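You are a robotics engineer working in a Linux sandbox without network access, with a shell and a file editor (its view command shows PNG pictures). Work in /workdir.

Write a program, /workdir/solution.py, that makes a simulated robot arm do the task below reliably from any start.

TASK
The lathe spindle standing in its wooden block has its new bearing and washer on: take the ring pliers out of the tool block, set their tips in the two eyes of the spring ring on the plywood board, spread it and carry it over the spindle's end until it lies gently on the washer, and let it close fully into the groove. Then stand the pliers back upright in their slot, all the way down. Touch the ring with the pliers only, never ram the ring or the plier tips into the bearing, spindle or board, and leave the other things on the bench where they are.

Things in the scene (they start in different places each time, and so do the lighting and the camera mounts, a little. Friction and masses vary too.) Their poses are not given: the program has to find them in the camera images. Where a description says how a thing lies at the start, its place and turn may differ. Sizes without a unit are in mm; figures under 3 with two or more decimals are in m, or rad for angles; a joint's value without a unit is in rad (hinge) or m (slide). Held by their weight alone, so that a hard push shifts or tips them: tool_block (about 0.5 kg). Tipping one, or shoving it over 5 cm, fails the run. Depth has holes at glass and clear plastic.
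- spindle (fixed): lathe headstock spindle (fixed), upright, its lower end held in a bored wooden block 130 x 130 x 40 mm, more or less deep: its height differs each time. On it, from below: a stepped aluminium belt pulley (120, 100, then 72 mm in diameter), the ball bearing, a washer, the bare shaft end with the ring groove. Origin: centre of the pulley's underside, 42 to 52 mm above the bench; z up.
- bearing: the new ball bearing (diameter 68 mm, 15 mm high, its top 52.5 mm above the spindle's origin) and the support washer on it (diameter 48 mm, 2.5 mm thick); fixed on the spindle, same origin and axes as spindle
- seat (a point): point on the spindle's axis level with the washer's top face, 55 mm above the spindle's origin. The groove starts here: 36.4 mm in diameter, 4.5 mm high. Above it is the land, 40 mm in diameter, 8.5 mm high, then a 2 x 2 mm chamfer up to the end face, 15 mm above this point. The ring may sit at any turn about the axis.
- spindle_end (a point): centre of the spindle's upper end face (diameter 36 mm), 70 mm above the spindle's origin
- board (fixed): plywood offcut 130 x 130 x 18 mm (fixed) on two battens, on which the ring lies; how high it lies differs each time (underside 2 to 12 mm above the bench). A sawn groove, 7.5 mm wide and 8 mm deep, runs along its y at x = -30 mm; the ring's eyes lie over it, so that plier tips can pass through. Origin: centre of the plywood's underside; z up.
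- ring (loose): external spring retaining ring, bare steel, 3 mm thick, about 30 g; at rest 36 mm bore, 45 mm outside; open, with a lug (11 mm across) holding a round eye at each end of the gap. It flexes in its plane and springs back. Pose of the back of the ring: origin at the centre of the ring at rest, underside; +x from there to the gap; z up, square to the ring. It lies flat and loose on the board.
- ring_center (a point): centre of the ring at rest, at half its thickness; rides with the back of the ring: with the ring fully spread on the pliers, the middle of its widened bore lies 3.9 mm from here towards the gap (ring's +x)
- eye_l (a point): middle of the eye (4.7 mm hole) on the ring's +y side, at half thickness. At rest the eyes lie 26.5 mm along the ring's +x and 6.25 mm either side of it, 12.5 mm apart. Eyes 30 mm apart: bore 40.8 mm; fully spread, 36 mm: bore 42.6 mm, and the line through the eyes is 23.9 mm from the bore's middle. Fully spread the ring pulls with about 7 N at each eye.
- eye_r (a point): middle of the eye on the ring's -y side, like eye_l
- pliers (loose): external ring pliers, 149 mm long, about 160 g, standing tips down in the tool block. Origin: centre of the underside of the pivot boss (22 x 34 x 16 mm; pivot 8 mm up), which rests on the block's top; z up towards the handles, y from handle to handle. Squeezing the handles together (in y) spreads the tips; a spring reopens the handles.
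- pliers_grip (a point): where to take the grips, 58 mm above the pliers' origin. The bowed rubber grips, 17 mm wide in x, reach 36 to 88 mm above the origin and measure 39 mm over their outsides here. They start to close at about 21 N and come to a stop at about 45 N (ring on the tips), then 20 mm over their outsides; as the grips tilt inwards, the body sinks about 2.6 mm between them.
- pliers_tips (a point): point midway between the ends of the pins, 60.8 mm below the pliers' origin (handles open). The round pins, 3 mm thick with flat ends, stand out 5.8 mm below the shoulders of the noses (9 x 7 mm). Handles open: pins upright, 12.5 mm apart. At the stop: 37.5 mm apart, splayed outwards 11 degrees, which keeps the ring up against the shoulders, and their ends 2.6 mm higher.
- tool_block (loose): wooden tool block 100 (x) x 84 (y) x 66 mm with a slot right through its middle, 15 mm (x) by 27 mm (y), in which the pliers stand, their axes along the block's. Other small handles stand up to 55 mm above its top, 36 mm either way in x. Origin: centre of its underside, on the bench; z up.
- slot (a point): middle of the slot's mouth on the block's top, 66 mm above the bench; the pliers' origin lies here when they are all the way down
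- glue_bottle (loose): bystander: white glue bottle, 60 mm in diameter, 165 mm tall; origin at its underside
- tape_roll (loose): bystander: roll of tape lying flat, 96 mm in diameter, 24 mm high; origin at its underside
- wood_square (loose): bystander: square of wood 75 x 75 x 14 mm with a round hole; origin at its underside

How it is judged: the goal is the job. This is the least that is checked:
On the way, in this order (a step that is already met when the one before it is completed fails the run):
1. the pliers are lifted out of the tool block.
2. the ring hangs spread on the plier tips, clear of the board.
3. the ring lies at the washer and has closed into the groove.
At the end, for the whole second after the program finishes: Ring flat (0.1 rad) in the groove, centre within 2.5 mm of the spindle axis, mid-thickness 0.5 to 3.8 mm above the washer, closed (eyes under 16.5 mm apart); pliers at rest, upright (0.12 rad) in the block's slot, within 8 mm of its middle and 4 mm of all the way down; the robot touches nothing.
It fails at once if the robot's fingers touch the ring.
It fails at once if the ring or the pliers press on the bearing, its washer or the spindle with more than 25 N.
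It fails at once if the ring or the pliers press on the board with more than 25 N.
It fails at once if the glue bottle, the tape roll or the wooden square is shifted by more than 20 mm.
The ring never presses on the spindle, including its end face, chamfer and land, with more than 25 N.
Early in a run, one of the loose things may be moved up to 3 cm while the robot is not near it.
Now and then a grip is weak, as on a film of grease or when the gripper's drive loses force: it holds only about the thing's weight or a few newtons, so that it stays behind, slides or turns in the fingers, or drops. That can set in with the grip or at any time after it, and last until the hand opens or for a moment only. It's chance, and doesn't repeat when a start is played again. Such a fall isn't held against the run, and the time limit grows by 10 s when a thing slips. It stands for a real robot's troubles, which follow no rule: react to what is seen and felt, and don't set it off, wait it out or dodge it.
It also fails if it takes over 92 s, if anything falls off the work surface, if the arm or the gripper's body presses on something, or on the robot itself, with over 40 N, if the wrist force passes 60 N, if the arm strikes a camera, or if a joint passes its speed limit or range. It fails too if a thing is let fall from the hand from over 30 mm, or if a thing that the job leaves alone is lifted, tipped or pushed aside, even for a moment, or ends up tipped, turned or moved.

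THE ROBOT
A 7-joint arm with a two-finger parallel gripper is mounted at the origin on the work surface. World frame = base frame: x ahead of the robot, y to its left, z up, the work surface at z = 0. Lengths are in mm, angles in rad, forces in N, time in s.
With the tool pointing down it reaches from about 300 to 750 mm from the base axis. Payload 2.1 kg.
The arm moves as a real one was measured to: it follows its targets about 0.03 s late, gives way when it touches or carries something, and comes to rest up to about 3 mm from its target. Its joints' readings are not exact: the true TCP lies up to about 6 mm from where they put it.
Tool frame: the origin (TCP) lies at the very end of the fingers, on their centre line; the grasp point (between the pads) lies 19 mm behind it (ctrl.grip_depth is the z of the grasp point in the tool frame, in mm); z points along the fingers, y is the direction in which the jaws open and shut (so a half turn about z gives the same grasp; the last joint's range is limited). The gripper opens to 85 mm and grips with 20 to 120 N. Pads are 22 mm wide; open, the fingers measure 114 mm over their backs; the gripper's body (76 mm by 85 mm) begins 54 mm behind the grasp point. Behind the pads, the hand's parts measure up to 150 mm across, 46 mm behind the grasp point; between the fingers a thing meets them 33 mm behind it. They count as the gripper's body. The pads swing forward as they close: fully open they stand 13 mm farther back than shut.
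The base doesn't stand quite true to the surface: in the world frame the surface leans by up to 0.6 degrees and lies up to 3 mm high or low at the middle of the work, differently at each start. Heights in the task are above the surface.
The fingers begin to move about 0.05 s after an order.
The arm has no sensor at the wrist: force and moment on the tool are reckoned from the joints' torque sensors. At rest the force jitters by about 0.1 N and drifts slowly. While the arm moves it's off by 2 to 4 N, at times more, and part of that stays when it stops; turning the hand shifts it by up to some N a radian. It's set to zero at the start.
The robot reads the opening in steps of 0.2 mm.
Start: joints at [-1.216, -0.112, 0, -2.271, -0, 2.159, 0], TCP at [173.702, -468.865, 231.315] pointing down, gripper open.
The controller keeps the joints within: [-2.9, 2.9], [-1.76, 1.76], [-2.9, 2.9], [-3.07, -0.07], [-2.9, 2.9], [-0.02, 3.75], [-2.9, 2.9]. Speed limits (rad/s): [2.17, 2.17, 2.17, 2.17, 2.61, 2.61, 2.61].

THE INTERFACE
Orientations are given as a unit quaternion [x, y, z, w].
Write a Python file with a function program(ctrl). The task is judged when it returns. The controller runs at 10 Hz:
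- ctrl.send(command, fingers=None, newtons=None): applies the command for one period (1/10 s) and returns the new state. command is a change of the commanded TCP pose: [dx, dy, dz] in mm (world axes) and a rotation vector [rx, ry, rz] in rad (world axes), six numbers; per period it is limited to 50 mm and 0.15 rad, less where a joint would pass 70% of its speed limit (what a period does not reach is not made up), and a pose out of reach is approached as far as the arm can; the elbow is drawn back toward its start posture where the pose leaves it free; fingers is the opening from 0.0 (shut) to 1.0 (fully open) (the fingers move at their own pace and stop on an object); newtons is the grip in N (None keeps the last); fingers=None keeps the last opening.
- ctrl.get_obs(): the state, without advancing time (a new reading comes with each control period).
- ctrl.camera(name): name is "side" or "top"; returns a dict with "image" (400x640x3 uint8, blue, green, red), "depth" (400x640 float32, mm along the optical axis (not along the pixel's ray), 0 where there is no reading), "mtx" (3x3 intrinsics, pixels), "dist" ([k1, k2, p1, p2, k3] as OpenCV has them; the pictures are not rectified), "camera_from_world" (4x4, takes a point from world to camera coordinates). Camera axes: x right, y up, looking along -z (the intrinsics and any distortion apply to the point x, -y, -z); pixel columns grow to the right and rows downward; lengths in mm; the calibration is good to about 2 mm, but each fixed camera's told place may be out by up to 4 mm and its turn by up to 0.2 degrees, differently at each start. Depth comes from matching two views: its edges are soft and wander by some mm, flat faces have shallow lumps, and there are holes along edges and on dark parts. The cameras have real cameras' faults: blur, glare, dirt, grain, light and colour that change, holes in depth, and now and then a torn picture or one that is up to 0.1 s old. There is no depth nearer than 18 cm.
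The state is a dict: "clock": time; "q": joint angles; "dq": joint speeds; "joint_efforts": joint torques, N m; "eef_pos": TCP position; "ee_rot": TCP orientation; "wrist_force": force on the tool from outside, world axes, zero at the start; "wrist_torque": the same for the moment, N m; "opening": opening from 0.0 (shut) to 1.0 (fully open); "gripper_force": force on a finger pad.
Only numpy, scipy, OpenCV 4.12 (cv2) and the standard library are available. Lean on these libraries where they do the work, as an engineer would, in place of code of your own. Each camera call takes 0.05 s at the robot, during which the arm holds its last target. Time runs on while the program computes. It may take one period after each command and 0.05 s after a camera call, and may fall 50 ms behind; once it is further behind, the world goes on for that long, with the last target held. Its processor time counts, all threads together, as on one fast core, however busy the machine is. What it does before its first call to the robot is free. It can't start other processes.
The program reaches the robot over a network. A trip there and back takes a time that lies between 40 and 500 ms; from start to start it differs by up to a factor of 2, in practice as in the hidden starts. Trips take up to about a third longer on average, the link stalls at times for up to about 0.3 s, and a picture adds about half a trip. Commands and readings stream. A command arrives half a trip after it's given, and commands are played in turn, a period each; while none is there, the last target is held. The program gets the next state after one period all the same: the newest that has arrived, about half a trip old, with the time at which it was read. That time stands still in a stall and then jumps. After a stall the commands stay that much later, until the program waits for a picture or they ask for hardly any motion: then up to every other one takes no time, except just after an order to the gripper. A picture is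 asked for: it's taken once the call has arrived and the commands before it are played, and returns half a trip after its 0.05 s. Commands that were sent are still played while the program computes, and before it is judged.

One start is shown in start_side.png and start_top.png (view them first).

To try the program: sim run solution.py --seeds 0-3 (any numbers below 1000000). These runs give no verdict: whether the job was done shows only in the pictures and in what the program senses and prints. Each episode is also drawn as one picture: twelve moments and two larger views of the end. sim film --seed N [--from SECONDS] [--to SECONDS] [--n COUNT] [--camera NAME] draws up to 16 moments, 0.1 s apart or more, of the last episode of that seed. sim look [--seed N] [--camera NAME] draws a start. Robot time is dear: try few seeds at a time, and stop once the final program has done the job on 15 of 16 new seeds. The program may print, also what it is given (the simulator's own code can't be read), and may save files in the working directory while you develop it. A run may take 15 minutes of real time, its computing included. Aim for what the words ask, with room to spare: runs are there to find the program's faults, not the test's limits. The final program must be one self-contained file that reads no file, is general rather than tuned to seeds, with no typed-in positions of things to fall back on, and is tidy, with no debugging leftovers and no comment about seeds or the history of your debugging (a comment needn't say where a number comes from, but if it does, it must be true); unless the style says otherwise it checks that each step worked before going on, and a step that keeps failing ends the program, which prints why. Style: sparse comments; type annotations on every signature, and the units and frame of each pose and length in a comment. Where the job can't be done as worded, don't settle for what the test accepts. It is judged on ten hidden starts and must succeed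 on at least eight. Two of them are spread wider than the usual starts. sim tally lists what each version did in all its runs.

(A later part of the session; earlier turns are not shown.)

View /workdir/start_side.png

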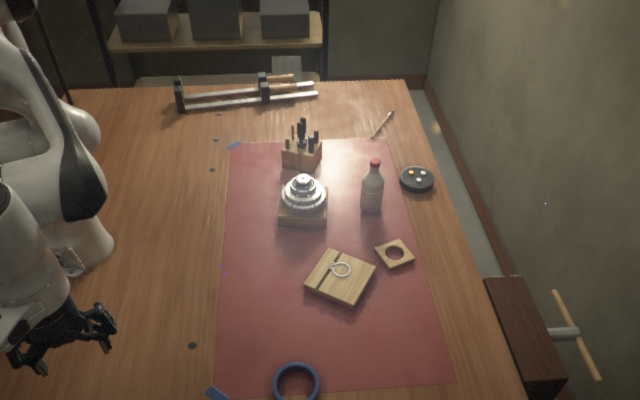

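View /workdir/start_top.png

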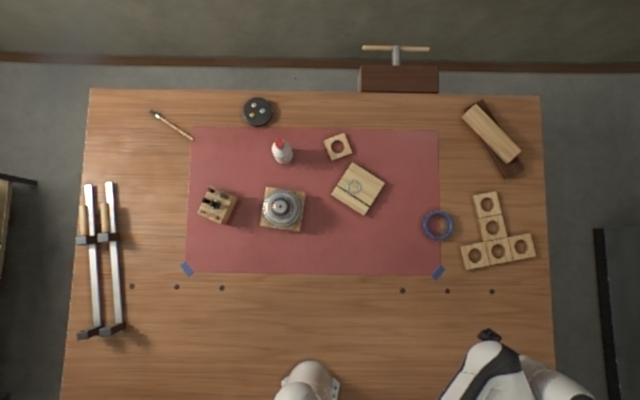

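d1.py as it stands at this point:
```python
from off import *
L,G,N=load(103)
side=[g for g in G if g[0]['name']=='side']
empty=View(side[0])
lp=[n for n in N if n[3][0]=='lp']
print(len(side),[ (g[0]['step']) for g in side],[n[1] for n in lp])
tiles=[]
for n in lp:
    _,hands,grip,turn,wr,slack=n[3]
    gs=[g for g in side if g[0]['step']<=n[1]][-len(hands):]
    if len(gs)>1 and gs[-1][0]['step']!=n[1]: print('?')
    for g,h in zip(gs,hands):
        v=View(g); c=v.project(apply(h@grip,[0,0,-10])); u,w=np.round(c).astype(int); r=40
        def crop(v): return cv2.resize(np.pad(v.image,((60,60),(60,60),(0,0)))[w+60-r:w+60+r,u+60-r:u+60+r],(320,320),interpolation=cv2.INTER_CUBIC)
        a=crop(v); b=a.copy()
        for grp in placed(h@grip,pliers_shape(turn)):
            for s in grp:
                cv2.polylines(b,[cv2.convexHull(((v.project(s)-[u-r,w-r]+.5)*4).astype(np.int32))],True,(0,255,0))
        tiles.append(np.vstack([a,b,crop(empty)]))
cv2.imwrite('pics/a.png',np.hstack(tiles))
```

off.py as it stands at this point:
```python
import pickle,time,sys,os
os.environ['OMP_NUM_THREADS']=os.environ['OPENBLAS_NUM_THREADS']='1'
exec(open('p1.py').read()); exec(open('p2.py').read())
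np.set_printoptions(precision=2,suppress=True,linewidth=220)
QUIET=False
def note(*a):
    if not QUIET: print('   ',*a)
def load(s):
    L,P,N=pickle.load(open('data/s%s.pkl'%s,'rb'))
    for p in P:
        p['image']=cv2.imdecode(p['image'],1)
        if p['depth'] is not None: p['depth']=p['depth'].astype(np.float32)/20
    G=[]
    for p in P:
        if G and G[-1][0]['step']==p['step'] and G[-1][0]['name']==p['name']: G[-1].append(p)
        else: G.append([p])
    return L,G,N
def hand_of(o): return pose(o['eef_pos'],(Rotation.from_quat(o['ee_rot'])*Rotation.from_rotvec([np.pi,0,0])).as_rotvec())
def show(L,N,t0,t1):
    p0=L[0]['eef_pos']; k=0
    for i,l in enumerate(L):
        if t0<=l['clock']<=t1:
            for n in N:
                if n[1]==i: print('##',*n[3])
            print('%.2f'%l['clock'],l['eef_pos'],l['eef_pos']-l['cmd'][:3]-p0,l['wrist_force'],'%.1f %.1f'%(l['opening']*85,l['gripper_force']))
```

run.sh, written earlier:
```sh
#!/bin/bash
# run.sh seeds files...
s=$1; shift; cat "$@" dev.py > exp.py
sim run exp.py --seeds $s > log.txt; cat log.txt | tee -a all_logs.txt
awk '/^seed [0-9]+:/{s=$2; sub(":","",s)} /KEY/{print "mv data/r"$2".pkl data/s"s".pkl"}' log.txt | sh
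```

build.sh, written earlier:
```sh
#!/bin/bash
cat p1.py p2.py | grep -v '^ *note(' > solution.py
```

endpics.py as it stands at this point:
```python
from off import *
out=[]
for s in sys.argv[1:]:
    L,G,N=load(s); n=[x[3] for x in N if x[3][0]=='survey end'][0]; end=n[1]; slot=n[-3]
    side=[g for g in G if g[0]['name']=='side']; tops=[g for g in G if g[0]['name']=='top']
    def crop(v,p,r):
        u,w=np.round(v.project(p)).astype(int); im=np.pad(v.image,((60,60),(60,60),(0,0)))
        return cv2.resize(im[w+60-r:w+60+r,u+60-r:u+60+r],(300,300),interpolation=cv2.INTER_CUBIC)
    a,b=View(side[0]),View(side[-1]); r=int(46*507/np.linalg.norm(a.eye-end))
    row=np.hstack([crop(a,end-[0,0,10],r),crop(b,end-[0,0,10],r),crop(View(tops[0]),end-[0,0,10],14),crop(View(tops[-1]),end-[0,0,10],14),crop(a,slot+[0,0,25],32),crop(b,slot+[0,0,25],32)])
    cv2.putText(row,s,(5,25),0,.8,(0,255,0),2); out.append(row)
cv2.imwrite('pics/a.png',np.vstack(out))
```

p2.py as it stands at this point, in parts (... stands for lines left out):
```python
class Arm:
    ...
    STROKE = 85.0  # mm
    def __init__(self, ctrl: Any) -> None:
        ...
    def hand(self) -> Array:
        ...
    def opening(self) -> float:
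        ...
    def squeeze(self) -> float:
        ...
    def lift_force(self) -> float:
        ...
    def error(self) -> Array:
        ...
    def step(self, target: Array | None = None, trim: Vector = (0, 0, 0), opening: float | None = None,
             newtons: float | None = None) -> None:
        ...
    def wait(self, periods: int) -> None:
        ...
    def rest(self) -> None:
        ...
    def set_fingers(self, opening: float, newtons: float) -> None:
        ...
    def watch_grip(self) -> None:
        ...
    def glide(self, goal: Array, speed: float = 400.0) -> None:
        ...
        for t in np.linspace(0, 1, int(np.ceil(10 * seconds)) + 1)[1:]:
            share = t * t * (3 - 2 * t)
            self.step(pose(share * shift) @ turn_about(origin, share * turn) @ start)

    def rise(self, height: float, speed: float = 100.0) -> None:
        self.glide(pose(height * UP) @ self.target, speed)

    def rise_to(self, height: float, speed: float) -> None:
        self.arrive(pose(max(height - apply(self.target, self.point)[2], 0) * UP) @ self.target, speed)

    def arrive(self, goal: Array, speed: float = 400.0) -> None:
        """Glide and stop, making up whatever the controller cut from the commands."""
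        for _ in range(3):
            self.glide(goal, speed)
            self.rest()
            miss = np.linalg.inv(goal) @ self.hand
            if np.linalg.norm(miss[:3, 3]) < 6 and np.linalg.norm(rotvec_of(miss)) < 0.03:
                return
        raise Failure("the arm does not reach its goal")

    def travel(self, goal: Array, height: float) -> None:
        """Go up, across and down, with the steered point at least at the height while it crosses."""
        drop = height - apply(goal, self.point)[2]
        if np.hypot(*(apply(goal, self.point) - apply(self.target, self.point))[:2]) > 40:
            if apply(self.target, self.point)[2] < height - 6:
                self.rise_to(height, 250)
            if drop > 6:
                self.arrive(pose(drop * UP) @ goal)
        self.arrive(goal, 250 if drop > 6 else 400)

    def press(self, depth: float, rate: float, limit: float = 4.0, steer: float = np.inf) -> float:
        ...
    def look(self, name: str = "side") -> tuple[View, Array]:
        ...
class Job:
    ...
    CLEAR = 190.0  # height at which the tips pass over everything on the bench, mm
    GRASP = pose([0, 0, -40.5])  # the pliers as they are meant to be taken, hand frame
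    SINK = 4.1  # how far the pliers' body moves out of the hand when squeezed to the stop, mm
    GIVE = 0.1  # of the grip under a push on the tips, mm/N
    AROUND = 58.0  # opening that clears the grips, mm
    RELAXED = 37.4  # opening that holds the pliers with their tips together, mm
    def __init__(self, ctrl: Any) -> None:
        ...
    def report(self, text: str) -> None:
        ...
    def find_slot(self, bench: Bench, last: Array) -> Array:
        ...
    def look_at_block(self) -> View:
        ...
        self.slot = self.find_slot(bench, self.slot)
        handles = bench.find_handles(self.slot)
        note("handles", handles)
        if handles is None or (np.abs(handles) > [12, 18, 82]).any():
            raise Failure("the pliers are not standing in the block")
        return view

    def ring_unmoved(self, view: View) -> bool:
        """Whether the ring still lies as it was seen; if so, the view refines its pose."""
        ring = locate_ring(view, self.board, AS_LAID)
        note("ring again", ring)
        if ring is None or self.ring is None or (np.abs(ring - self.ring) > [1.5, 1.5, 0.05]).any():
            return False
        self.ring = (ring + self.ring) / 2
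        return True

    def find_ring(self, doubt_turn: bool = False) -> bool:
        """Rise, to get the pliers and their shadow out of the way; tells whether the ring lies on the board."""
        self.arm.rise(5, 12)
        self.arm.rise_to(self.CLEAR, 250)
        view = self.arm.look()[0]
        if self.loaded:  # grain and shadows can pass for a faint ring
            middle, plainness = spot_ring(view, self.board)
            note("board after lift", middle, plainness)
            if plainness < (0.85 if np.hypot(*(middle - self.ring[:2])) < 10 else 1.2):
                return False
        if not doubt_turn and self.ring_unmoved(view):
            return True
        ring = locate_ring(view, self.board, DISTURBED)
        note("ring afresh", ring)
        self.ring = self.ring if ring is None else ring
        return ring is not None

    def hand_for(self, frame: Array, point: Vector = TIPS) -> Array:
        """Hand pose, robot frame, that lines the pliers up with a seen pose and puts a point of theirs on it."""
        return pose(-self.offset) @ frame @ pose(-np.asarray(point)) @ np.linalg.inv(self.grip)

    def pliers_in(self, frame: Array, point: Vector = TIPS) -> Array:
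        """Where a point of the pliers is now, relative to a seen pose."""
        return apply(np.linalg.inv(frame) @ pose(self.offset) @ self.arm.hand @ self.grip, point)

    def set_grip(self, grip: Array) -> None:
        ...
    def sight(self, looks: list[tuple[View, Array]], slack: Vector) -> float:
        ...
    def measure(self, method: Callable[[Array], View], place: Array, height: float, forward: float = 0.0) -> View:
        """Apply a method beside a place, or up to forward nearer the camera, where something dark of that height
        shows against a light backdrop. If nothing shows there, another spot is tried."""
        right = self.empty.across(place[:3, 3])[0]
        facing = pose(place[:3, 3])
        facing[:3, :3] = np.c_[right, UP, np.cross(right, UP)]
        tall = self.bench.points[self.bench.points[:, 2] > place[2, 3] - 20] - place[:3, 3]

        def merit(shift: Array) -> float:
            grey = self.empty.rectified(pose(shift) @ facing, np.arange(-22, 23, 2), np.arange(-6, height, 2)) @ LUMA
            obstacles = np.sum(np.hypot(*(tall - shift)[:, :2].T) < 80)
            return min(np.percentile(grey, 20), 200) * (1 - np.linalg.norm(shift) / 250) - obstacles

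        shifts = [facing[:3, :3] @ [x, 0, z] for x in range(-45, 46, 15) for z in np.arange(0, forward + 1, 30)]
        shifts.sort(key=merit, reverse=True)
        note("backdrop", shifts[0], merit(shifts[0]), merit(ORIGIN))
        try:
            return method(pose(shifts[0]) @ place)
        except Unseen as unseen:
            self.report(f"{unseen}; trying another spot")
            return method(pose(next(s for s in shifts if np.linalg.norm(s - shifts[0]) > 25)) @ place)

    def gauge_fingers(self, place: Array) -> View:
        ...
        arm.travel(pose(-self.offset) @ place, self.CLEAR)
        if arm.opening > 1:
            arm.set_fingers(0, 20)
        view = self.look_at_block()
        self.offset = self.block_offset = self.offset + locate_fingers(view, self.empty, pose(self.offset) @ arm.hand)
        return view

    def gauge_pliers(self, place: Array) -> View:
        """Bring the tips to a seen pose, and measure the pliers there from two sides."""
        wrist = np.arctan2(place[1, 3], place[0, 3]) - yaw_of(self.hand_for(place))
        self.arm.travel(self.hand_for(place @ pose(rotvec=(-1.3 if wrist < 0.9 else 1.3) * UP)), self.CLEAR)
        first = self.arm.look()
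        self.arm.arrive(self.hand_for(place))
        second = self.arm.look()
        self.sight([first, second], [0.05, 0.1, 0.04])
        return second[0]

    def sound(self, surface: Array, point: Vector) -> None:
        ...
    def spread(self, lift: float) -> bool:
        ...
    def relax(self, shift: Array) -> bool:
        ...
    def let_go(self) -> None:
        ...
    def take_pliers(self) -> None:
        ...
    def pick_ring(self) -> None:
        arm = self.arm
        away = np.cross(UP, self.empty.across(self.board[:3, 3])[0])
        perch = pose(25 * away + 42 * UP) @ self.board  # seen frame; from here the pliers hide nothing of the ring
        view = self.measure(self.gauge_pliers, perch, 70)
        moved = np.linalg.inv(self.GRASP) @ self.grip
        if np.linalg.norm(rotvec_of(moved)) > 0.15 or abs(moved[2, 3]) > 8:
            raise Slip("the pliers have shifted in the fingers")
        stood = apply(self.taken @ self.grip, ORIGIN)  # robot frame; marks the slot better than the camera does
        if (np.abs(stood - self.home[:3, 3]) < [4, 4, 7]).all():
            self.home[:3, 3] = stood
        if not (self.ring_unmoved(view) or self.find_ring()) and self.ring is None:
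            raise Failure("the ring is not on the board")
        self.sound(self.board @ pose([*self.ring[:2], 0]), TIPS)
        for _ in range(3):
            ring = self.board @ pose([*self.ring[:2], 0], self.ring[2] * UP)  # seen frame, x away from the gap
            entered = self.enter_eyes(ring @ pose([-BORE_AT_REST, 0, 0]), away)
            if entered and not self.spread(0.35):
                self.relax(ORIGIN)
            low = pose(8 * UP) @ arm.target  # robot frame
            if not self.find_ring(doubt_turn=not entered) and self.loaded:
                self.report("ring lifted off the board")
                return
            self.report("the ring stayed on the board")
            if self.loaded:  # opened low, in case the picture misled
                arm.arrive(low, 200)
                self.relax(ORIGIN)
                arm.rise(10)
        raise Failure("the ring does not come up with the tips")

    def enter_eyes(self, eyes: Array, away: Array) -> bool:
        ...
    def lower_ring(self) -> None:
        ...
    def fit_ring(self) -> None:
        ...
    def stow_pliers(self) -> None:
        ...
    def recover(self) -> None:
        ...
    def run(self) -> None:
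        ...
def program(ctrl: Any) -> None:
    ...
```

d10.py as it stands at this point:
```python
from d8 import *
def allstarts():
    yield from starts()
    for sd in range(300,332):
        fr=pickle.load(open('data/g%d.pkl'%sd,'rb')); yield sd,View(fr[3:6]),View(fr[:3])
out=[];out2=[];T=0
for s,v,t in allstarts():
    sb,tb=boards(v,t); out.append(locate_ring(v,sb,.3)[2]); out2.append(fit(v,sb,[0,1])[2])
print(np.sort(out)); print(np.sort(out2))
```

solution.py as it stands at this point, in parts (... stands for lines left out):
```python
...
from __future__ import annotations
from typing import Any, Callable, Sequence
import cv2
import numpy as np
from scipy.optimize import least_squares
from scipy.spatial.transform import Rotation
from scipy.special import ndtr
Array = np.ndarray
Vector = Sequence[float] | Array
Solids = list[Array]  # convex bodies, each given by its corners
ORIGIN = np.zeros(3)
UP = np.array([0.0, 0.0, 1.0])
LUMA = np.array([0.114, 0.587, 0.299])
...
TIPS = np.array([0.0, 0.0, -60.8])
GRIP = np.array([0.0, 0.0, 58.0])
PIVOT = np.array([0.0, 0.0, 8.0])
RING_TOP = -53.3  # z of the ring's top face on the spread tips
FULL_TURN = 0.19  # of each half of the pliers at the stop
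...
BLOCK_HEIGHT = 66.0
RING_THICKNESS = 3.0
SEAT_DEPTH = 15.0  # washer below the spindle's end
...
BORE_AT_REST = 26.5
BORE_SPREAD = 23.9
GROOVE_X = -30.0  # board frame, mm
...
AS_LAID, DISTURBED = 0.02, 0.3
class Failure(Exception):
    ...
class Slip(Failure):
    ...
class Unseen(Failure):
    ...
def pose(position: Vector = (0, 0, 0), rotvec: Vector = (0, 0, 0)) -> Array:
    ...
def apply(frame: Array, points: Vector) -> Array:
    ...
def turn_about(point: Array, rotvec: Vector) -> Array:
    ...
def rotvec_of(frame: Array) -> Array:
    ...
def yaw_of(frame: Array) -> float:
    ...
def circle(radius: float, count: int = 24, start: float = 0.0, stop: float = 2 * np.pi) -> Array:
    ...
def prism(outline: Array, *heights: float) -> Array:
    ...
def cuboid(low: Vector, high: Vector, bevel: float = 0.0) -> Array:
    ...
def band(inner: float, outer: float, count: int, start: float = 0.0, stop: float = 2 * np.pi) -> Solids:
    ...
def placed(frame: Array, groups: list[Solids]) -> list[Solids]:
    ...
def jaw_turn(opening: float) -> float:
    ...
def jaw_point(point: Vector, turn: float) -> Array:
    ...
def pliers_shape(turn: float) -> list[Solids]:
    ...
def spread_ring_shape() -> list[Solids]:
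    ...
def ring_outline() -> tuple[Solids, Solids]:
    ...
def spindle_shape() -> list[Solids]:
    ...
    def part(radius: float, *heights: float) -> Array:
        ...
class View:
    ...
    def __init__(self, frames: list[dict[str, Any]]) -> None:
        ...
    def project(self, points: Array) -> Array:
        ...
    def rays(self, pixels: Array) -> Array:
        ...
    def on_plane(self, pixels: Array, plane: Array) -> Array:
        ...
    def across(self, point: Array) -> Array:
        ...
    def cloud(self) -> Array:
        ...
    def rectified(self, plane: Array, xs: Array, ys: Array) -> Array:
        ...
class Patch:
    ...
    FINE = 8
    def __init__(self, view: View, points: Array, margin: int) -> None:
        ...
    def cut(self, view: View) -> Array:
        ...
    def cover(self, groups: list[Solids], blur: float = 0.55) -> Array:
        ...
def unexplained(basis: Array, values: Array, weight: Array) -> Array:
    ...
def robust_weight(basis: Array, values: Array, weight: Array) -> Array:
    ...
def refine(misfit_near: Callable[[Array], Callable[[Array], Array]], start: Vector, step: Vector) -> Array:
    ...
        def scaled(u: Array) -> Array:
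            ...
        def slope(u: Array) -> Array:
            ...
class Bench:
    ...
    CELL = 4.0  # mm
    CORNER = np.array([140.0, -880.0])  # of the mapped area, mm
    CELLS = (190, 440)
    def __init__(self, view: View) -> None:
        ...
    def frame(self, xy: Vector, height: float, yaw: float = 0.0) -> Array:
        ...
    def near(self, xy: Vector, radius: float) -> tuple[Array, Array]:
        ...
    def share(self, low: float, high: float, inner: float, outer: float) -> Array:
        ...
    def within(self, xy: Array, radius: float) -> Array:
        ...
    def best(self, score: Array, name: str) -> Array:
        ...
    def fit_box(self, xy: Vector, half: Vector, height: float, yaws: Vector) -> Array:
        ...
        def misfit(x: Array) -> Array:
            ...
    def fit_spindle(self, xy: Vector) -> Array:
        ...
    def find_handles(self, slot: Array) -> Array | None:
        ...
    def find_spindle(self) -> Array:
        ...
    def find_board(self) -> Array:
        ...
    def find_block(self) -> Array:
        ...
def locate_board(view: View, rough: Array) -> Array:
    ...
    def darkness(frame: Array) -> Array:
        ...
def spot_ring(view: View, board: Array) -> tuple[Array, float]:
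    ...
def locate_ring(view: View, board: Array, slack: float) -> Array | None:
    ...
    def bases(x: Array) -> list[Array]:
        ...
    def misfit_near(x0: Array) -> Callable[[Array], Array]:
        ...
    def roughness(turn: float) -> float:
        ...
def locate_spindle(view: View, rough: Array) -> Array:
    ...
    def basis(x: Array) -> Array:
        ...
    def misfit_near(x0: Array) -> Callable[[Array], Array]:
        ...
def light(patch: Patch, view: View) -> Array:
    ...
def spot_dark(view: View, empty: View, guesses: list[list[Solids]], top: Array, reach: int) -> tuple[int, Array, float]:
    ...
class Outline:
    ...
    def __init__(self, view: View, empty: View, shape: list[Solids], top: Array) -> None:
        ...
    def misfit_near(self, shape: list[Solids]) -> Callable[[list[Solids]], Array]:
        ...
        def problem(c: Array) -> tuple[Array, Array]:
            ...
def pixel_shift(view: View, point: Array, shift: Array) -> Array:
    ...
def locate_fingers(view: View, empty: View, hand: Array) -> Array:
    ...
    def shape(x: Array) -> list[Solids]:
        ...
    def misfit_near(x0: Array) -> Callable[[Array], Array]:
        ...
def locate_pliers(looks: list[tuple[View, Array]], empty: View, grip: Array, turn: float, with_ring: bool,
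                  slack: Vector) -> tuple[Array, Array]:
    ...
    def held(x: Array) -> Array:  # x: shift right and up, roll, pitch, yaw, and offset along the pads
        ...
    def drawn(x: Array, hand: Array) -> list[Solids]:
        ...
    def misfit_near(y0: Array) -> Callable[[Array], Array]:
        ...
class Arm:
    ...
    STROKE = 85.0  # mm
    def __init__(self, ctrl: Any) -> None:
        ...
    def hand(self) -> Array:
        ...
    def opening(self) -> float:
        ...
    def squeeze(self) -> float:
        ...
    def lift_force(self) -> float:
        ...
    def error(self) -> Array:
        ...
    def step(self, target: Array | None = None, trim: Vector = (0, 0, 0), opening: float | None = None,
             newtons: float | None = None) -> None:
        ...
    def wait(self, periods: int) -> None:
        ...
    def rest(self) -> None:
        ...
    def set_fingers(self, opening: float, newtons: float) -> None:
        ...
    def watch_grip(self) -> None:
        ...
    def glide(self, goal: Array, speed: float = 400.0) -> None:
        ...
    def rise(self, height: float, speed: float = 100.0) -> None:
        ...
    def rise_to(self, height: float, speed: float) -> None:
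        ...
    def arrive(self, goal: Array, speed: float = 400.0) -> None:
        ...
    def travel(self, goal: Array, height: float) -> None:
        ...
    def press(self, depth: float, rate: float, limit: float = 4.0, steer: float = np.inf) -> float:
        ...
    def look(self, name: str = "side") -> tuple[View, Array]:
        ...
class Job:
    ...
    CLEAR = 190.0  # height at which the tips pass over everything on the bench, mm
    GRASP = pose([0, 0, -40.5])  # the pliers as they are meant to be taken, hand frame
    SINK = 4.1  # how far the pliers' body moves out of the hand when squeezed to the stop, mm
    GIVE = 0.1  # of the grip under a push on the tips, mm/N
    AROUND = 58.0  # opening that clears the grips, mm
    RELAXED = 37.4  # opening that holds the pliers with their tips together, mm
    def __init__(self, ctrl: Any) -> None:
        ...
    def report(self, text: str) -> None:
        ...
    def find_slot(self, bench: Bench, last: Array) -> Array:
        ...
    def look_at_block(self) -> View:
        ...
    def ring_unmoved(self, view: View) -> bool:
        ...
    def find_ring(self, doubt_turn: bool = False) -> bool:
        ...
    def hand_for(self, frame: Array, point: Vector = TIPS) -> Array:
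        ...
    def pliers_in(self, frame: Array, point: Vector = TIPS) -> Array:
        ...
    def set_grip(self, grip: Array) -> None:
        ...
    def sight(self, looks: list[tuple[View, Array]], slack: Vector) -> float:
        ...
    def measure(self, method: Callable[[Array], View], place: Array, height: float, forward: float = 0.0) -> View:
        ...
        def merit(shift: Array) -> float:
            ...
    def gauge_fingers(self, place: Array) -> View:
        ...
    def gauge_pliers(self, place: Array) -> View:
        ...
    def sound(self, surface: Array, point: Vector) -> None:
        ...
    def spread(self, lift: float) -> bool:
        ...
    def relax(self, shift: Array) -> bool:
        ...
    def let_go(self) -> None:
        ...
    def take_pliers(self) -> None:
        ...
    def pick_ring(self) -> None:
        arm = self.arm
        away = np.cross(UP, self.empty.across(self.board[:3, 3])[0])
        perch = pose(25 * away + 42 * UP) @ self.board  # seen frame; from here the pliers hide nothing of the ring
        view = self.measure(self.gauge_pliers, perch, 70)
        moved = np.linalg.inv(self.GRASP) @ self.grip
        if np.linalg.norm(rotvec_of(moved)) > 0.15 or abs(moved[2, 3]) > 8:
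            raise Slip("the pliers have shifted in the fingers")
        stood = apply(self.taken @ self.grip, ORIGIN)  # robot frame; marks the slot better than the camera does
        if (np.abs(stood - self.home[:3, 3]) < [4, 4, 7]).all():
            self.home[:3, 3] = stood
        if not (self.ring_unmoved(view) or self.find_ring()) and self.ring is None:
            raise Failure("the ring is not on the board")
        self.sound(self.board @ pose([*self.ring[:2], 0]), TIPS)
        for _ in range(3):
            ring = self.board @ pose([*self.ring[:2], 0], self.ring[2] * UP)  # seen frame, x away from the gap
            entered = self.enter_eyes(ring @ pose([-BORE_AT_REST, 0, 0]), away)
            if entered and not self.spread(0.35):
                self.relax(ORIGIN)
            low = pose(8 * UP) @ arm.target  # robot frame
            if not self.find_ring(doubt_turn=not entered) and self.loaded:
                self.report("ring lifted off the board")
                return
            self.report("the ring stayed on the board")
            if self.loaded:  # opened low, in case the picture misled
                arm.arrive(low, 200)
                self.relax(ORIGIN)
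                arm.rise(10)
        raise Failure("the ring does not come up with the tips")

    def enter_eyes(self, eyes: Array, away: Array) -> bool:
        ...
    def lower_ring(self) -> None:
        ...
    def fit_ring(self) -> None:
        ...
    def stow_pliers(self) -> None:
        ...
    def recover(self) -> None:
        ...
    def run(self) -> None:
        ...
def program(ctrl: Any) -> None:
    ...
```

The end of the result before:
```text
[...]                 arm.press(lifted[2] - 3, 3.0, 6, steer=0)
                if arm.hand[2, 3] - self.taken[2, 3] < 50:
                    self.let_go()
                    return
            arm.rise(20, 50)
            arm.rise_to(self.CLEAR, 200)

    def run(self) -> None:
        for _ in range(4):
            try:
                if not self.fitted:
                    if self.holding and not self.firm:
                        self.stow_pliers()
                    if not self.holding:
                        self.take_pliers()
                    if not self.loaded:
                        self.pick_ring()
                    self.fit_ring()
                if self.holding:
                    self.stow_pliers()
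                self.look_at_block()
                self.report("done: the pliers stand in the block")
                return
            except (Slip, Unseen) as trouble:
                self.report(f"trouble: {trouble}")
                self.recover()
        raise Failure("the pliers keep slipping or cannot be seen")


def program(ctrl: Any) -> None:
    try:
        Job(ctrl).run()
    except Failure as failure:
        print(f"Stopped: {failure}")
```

```bash
cd /workdir && sed -i 's/self.report("the ring stayed on the board")/self.report("the ring did not come up")/; s/raise Failure("the ring does not come up with the tips")/raise Failure("the ring cannot be picked up")/' p2.py && ./build.sh && sim run solution.py --seeds 400-403 | tee final_log.txt
cat > ends.py <<'EOF'
import cv2,sys,glob,os,numpy as np
t=[]
for s in sys.argv[1:]:
    f=max(glob.glob('pics/film_*_%s.png'%s),key=os.path.getmtime); im=cv2.imread(f)[675:]
    a=np.hstack([im[120:360,120:460],im[100:440,760:1040][:340]][:1]); 
    side=cv2.resize(im[110:430,770:1030],None,fx=2.4,fy=2.4,interpolation=cv2.INTER_CUBIC); cv2.putText(side,s,(5,28),0,.9,(0,255,0),2); t.append(side)
cv2.imwrite('pics/a.png',np.vstack([np.hstack(t[i:i+2]) for i in range(0,len(t),2)]))
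EOF
python3 ends.py 400 401 402 403
```

View /workdir/pics/a.png

```text
seed 400: ran (60.37 s, 0.82 s of it while the program computed)
  peaks (forces smoothed over 0.04 s; joint_speed as a share of its limit): {'wrist_N': 17.72, 'joint_speed': 0.68}
  printed:
     10.5 s: pliers lifted out, grips 38.1 mm apart
     24.9 s: tips 5.8 mm into the eyes
     26.7 s: ring spread
     29.0 s: ring lifted off the board
     43.8 s: ring on the washer, 14.6 mm below the spindle's end
     45.5 s: ring closed, grips back at 37.4 mm and 22 N
     58.9 s: done: the pliers stand in the block
seed 401: stopped at 92.01 s: out of time (92.01 s, 0.71 s of it while the program computed)
  peaks (forces smoothed over 0.04 s; joint_speed as a share of its limit): {'wrist_N': 8.71, 'joint_speed': 0.6}
  printed:
     12.3 s: pliers lifted out, grips 38.1 mm apart
     18.6 s: the pliers are not seen in the hand; trying another spot
     22.5 s: trouble: the pliers are not seen in the hand
     42.3 s: pliers lifted out, grips 38.1 mm apart
     49.3 s: the pliers are not seen in the hand; trying another spot
     53.2 s: trouble: the pliers are not seen in the hand
     73.0 s: pliers lifted out, grips 38.1 mm apart
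     79.6 s: the pliers are not seen in the hand; trying another spot
     83.7 s: trouble: the pliers are not seen in the hand
seed 402: ran (63.49 s, 0.72 s of it while the program computed)
  peaks (forces smoothed over 0.04 s; joint_speed as a share of its limit): {'wrist_N': 13.96, 'joint_speed': 0.69}
  printed:
     10.3 s: pliers lifted out, grips 38.1 mm apart
     26.0 s: tips 5.9 mm into the eyes
     27.8 s: ring spread
     30.0 s: ring lifted off the board
     44.9 s: ring on the washer, 14.7 mm below the spindle's end
     46.6 s: ring closed, grips back at 37.4 mm and 23 N
     62.0 s: done: the pliers stand in the block
seed 403: ran (64.23 s, 0.82 s of it while the program computed)
  peaks (forces smoothed over 0.04 s; joint_speed as a share of its limit): {'wrist_N': 10.62, 'joint_speed': 0.67}
  printed:
     11.8 s: pliers lifted out, grips 38.1 mm apart
     27.6 s: tips 5.5 mm into the eyes
     29.4 s: ring spread
     31.8 s: ring lifted off the board
     47.2 s: ring on the washer, 15.0 mm below the spindle's end
     49.0 s: ring closed, grips back at 37.4 mm and 22 N
     62.7 s: done: the pliers stand in the block
seed 400 drawn, picture: /workdir/pics/film_75_400.png
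seed 401 drawn, picture: /workdir/pics/film_75_401.png
seed 402 drawn, picture: /workdir/pics/film_75_402.png
seed 403 drawn, picture: /workdir/pics/film_75_403.png
4 run
```

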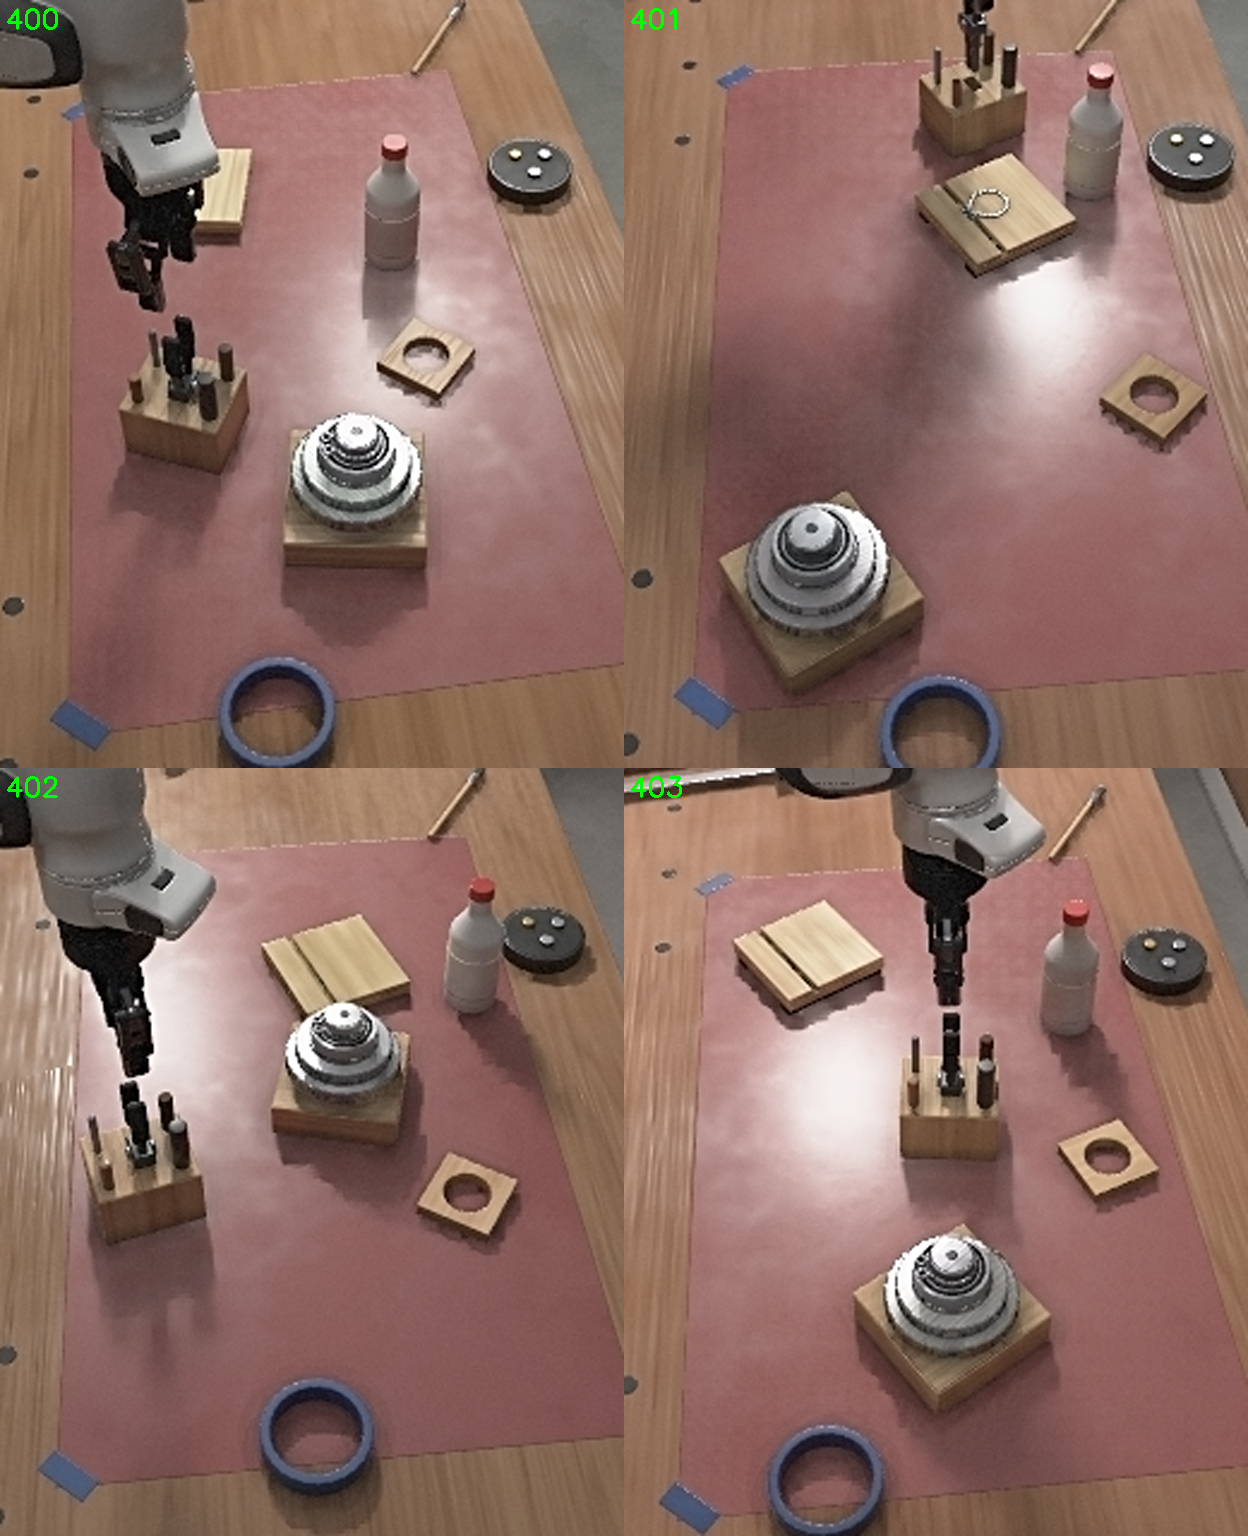

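```bash
cd /workdir && ./run.sh 401 p1.py p2.py f4.py | grep -v "^ *\[" | grep -v " lp " | cut -c1-170; sed -i 's/load(103)/load(sys.argv[1])/' d1.py; python3 d1.py 401
```

View /workdir/pics/a.png

```text
seed 401: ran (28.95 s, 0.85 s of it while the program computed)
  peaks (forces smoothed over 0.04 s; joint_speed as a share of its limit): {'wrist_N': 3.28, 'joint_speed': 0.51}
  printed:
    0.6 plainness 1.713
    0.6 survey end [ 458.88 -334.98  114.83] ring [-4.27  2.34  0.  ] slot [652.27 294.59  67.28] 0.381 [ 0.53  0.6  -0.1 ]
    1.1 backdrop [0. 0. 0.] 113.832 113.832
    6.2 handles [ 1.11 -3.02 72.99]
    6.2 spot fingers [-1. -1.] 0.824
    6.2 take [652.12 294.37  67.28] 0.354 [-2.25  2.25  2.01]
    10.7 held 38.054 20.845 [ 0.31 -0.53 -0.42]
     12.5 s: pliers lifted out, grips 38.1 mm apart
    12.5 backdrop [0. 0. 0.] 73.095 73.095
    18.9 spot 0 [-9.  5.] 0.468
     18.9 s: the pliers are not seen in the hand; trying another spot
    22.9 spot 3 [ 1. -9.] 0.282
     22.9 s: trouble: the pliers are not seen in the hand
    Stopped: recorded
    22.9 END
    KEY 11938
seed 401 drawn, picture: /workdir/pics/film_76_401.png
1 run
7 [0, 48, 151, 167, 183, 199, 233] [167, 199]
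```

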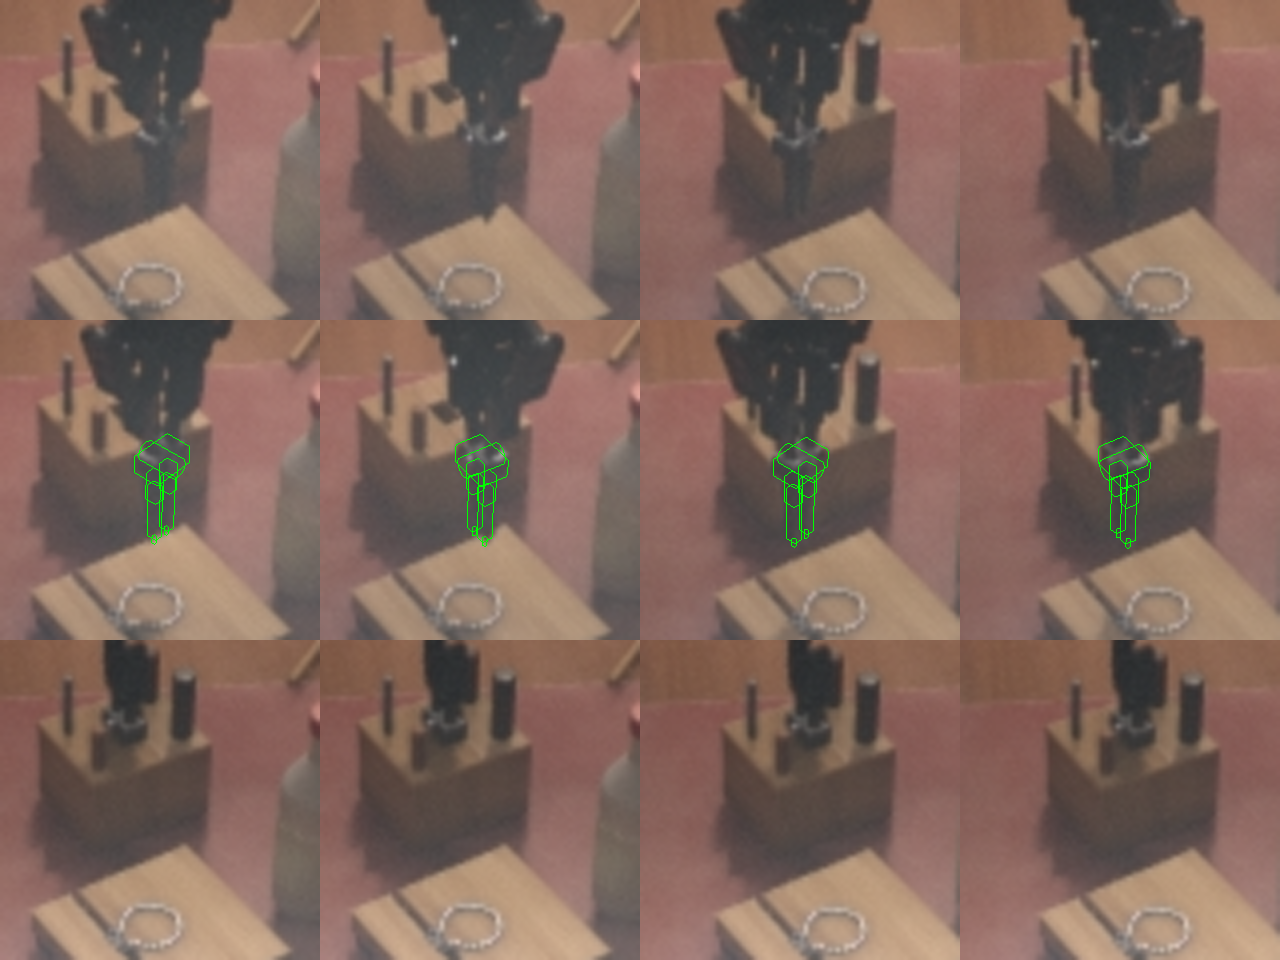

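```bash
cd /workdir && python3 - <<'EOF'
def edit(fn,pairs):
    p=open(fn).read()
    for a,b in pairs:
        assert p.count(a)==1,(a,p.count(a))
        p=p.replace(a,b)
    open(fn,'w').write(p)
p=open('p2.py').read()
def between(a,b): i=p.index(a); return p[i:p.index(b,i)]
edit('p2.py',[
(between("    def rise_to","    def arrive"),'''    def rise_to(self, height: float, speed: float) -> None:
        lack = height - apply(self.target, self.point)[2]
        if lack > 6:
            self.arrive(pose(lack * UP) @ self.target, speed)

'''),
(between("        if np.hypot(*(apply(goal","        self.arrive(goal, 250 if"),'''        distance = np.hypot(*(apply(goal, self.point) - apply(self.target, self.point))[:2])
        if distance > 40:
            self.rise_to(height, 250)
        if distance > 110 and drop > 6:
            self.arrive(pose(drop * UP) @ goal)
'''),
(between("    def ring_unmoved","    def hand_for"),'''    def find_ring(self, doubt_turn: bool = False) -> bool:
        """Rise, to get the pliers and their shadow out of the way; tells whether the ring lies on the board."""
        self.arm.rise_to(self.CLEAR, 250)
        view = self.arm.look()[0]
        if self.loaded:  # grain and shadows can pass for a faint ring
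            middle, plainness = spot_ring(view, self.board)
            note("board after lift", middle, plainness)
            if plainness < (0.85 if np.hypot(*(middle - self.ring[:2])) < 10 else 1.2):
                return False
        ring = locate_ring(view, self.board, AS_LAID)
        note("ring again", ring)
        if ring is None:
            return False
        if doubt_turn or self.ring is None or (np.abs(ring - self.ring) > [1.5, 1.5, 0.05]).any():
            self.ring = locate_ring(view, self.board, DISTURBED)
            note("ring afresh", self.ring)
        else:
            self.ring = (ring + self.ring) / 2
        return True

'''),
('''- place[:3, 3]

        def merit''','''- place[:3, 3]
        black = np.percentile(self.empty.image[::4, ::4] @ LUMA, 1)

        def merit'''),
("np.hypot(*(tall - shift)[:, :2].T) < 80)","np.hypot(*(tall - shift)[:, :2].T) < (80 if self.loaded else 55))"),
("return min(np.percentile(grey, 20), 200) * (1","return (min(np.percentile(grey, 20), 200) - black) * (1"),
('''    def gauge_pliers(self, place: Array) -> View:
        """Bring the tips to a seen pose, and measure the pliers there from two sides."""
        wrist = np.arctan2(place[1, 3], place[0, 3]) - yaw_of(self.hand_for(place))
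        self.arm.travel(self.hand_for(place @ pose(rotvec=(-1.3 if wrist < 0.9 else 1.3) * UP)), self.CLEAR)
''','''    def sideways(self, place: Array) -> Array:
        """Hand pose, robot frame, with the tips at a seen pose and turned about it the way the wrist has room."""
        wrist = np.arctan2(place[1, 3], place[0, 3]) - yaw_of(self.hand_for(place))
        return self.hand_for(place @ pose(rotvec=(-1.3 if wrist < 0.9 else 1.3) * UP))

    def gauge_pliers(self, place: Array) -> View:
        """Bring the tips to a seen pose, and measure the pliers there from two sides."""
        self.arm.travel(self.sideways(place), self.CLEAR)
'''),
(between("        perch = pose","        moved = "),'''        arm.travel(self.sideways(pose((self.CLEAR - self.board[2, 3]) * UP) @ self.board), self.CLEAR)
        if not self.find_ring() and self.ring is None:
            raise Failure("the ring is not on the board")
        self.measure(self.gauge_pliers, self.board @ pose(35 * UP), 70, forward=90)
'''),
('''        if not (self.ring_unmoved(view) or self.find_ring()) and self.ring is None:
            raise Failure("the ring is not on the board")
''',''),
('''            low = pose(8 * UP) @ arm.target  # robot frame
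''','''            arm.rise(5, 12)
            low = pose(3 * UP) @ arm.target  # robot frame
'''),
])
EOF
cat > d11.py <<'EOF'
from off import *
import off; off.QUIET=True
tiles=[]
def gen():
    for sd in range(300,332):
        fr=pickle.load(open('data/g%d.pkl'%sd,'rb')); yield sd,View(fr[:3]),View(fr[3:6])
    for sd in (103,313,401):
        L,G,N=load(sd); yield sd,View(G[0]),View(G[1])
for sd,t,v in gen():
    class A:
        def __init__(s,c): s.hand=np.eye(4); s.state={'clock':0}
        def look(s,n='side'): return (v if n=='side' else t),None
    off.Arm=A; j=Job(None); im=v.image.copy()
    mer=[]; off.note=lambda *a: mer.append((int(np.linalg.norm(a[1])),int(a[2]))) if a[0]=='backdrop' else 0
    for p0,h,f,ld,c in ((j.slot@pose(150*UP),20,0,0,(255,255,0)),(j.board@pose(35*UP),70,90,0,(0,255,0)),(j.end@pose([-12,0,50]),70,90,1,(255,0,0)),(j.slot@pose(125*UP),70,0,0,(0,255,255))):
        j.loaded=ld
        def draw(p): a,b=np.round(j.empty.project(apply(p,[[0,0,0],[0,0,h]]))).astype(int); cv2.line(im,tuple(a),tuple(b),c,2)
        j.measure(draw,p0,h,f)
    print(sd,mer); im=im[60:380,205:435].copy(); cv2.putText(im,str(sd),(3,16),0,.55,(255,255,255),2); tiles.append(im)
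cv2.imwrite('pics/a.png',np.vstack([np.hstack(tiles[i:i+7]) for i in range(0,35,7)]))
EOF
python3 d11.py
```

View /workdir/pics/a.png

```text
300 [(0, 128), (30, 121), (29, 139), (0, 129)]
301 [(0, 172), (14, 160), (0, 155), (0, 170)]
302 [(0, 80), (15, 92), (0, 103), (0, 78)]
303 [(29, 141), (33, 123), (0, 96), (30, 139)]
304 [(0, 88), (14, 159), (30, 147), (0, 86)]
305 [(29, 158), (61, 140), (54, 146), (30, 150)]
306 [(0, 120), (61, 103), (29, 67), (0, 118)]
307 [(29, 57), (30, 110), (0, 124), (45, 50)]
308 [(0, 177), (33, 142), (45, 83), (0, 177)]
309 [(14, 93), (0, 146), (0, 100), (15, 94)]
310 [(0, 113), (33, 129), (0, 82), (0, 112)]
311 [(15, 173), (59, 123), (0, 123), (30, 85)]
312 [(0, 81), (61, 85), (0, 156), (44, 71)]
313 [(45, 21), (30, 93), (0, 123), (45, 27)]
314 [(30, 110), (42, 124), (30, 101), (30, 109)]
315 [(0, 93), (0, 121), (0, 90), (0, 93)]
316 [(44, 75), (61, 97), (45, 53), (45, 74)]
317 [(0, 51), (0, 134), (0, 104), (15, 48)]
318 [(29, 157), (0, 123), (0, 110), (29, 117)]
319 [(0, 107), (0, 158), (61, 97), (0, 104)]
320 [(0, 100), (15, 110), (91, 60), (0, 99)]
321 [(0, 102), (67, 109), (45, 59), (0, 101)]
322 [(0, 178), (0, 138), (45, 75), (30, 133)]
323 [(15, 84), (0, 140), (0, 157), (15, 84)]
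324 [(0, 117), (30, 122), (0, 109), (0, 117)]
325 [(14, 138), (61, 107), (0, 130), (15, 138)]
326 [(0, 60), (14, 63), (0, 55), (0, 60)]
327 [(0, 120), (0, 130), (30, 137), (0, 119)]
328 [(45, 97), (0, 130), (0, 125), (45, 96)]
329 [(0, 132), (0, 133), (0, 114), (0, 131)]
330 [(30, 134), (0, 127), (0, 109), (30, 112)]
331 [(0, 120), (33, 122), (30, 93), (0, 118)]
103 [(45, 139), (15, 120), (94, 75), (45, 131)]
313 [(45, 21), (30, 93), (0, 123), (45, 26)]
401 [(0, 90), (61, 100), (0, 56), (0, 90)]
```

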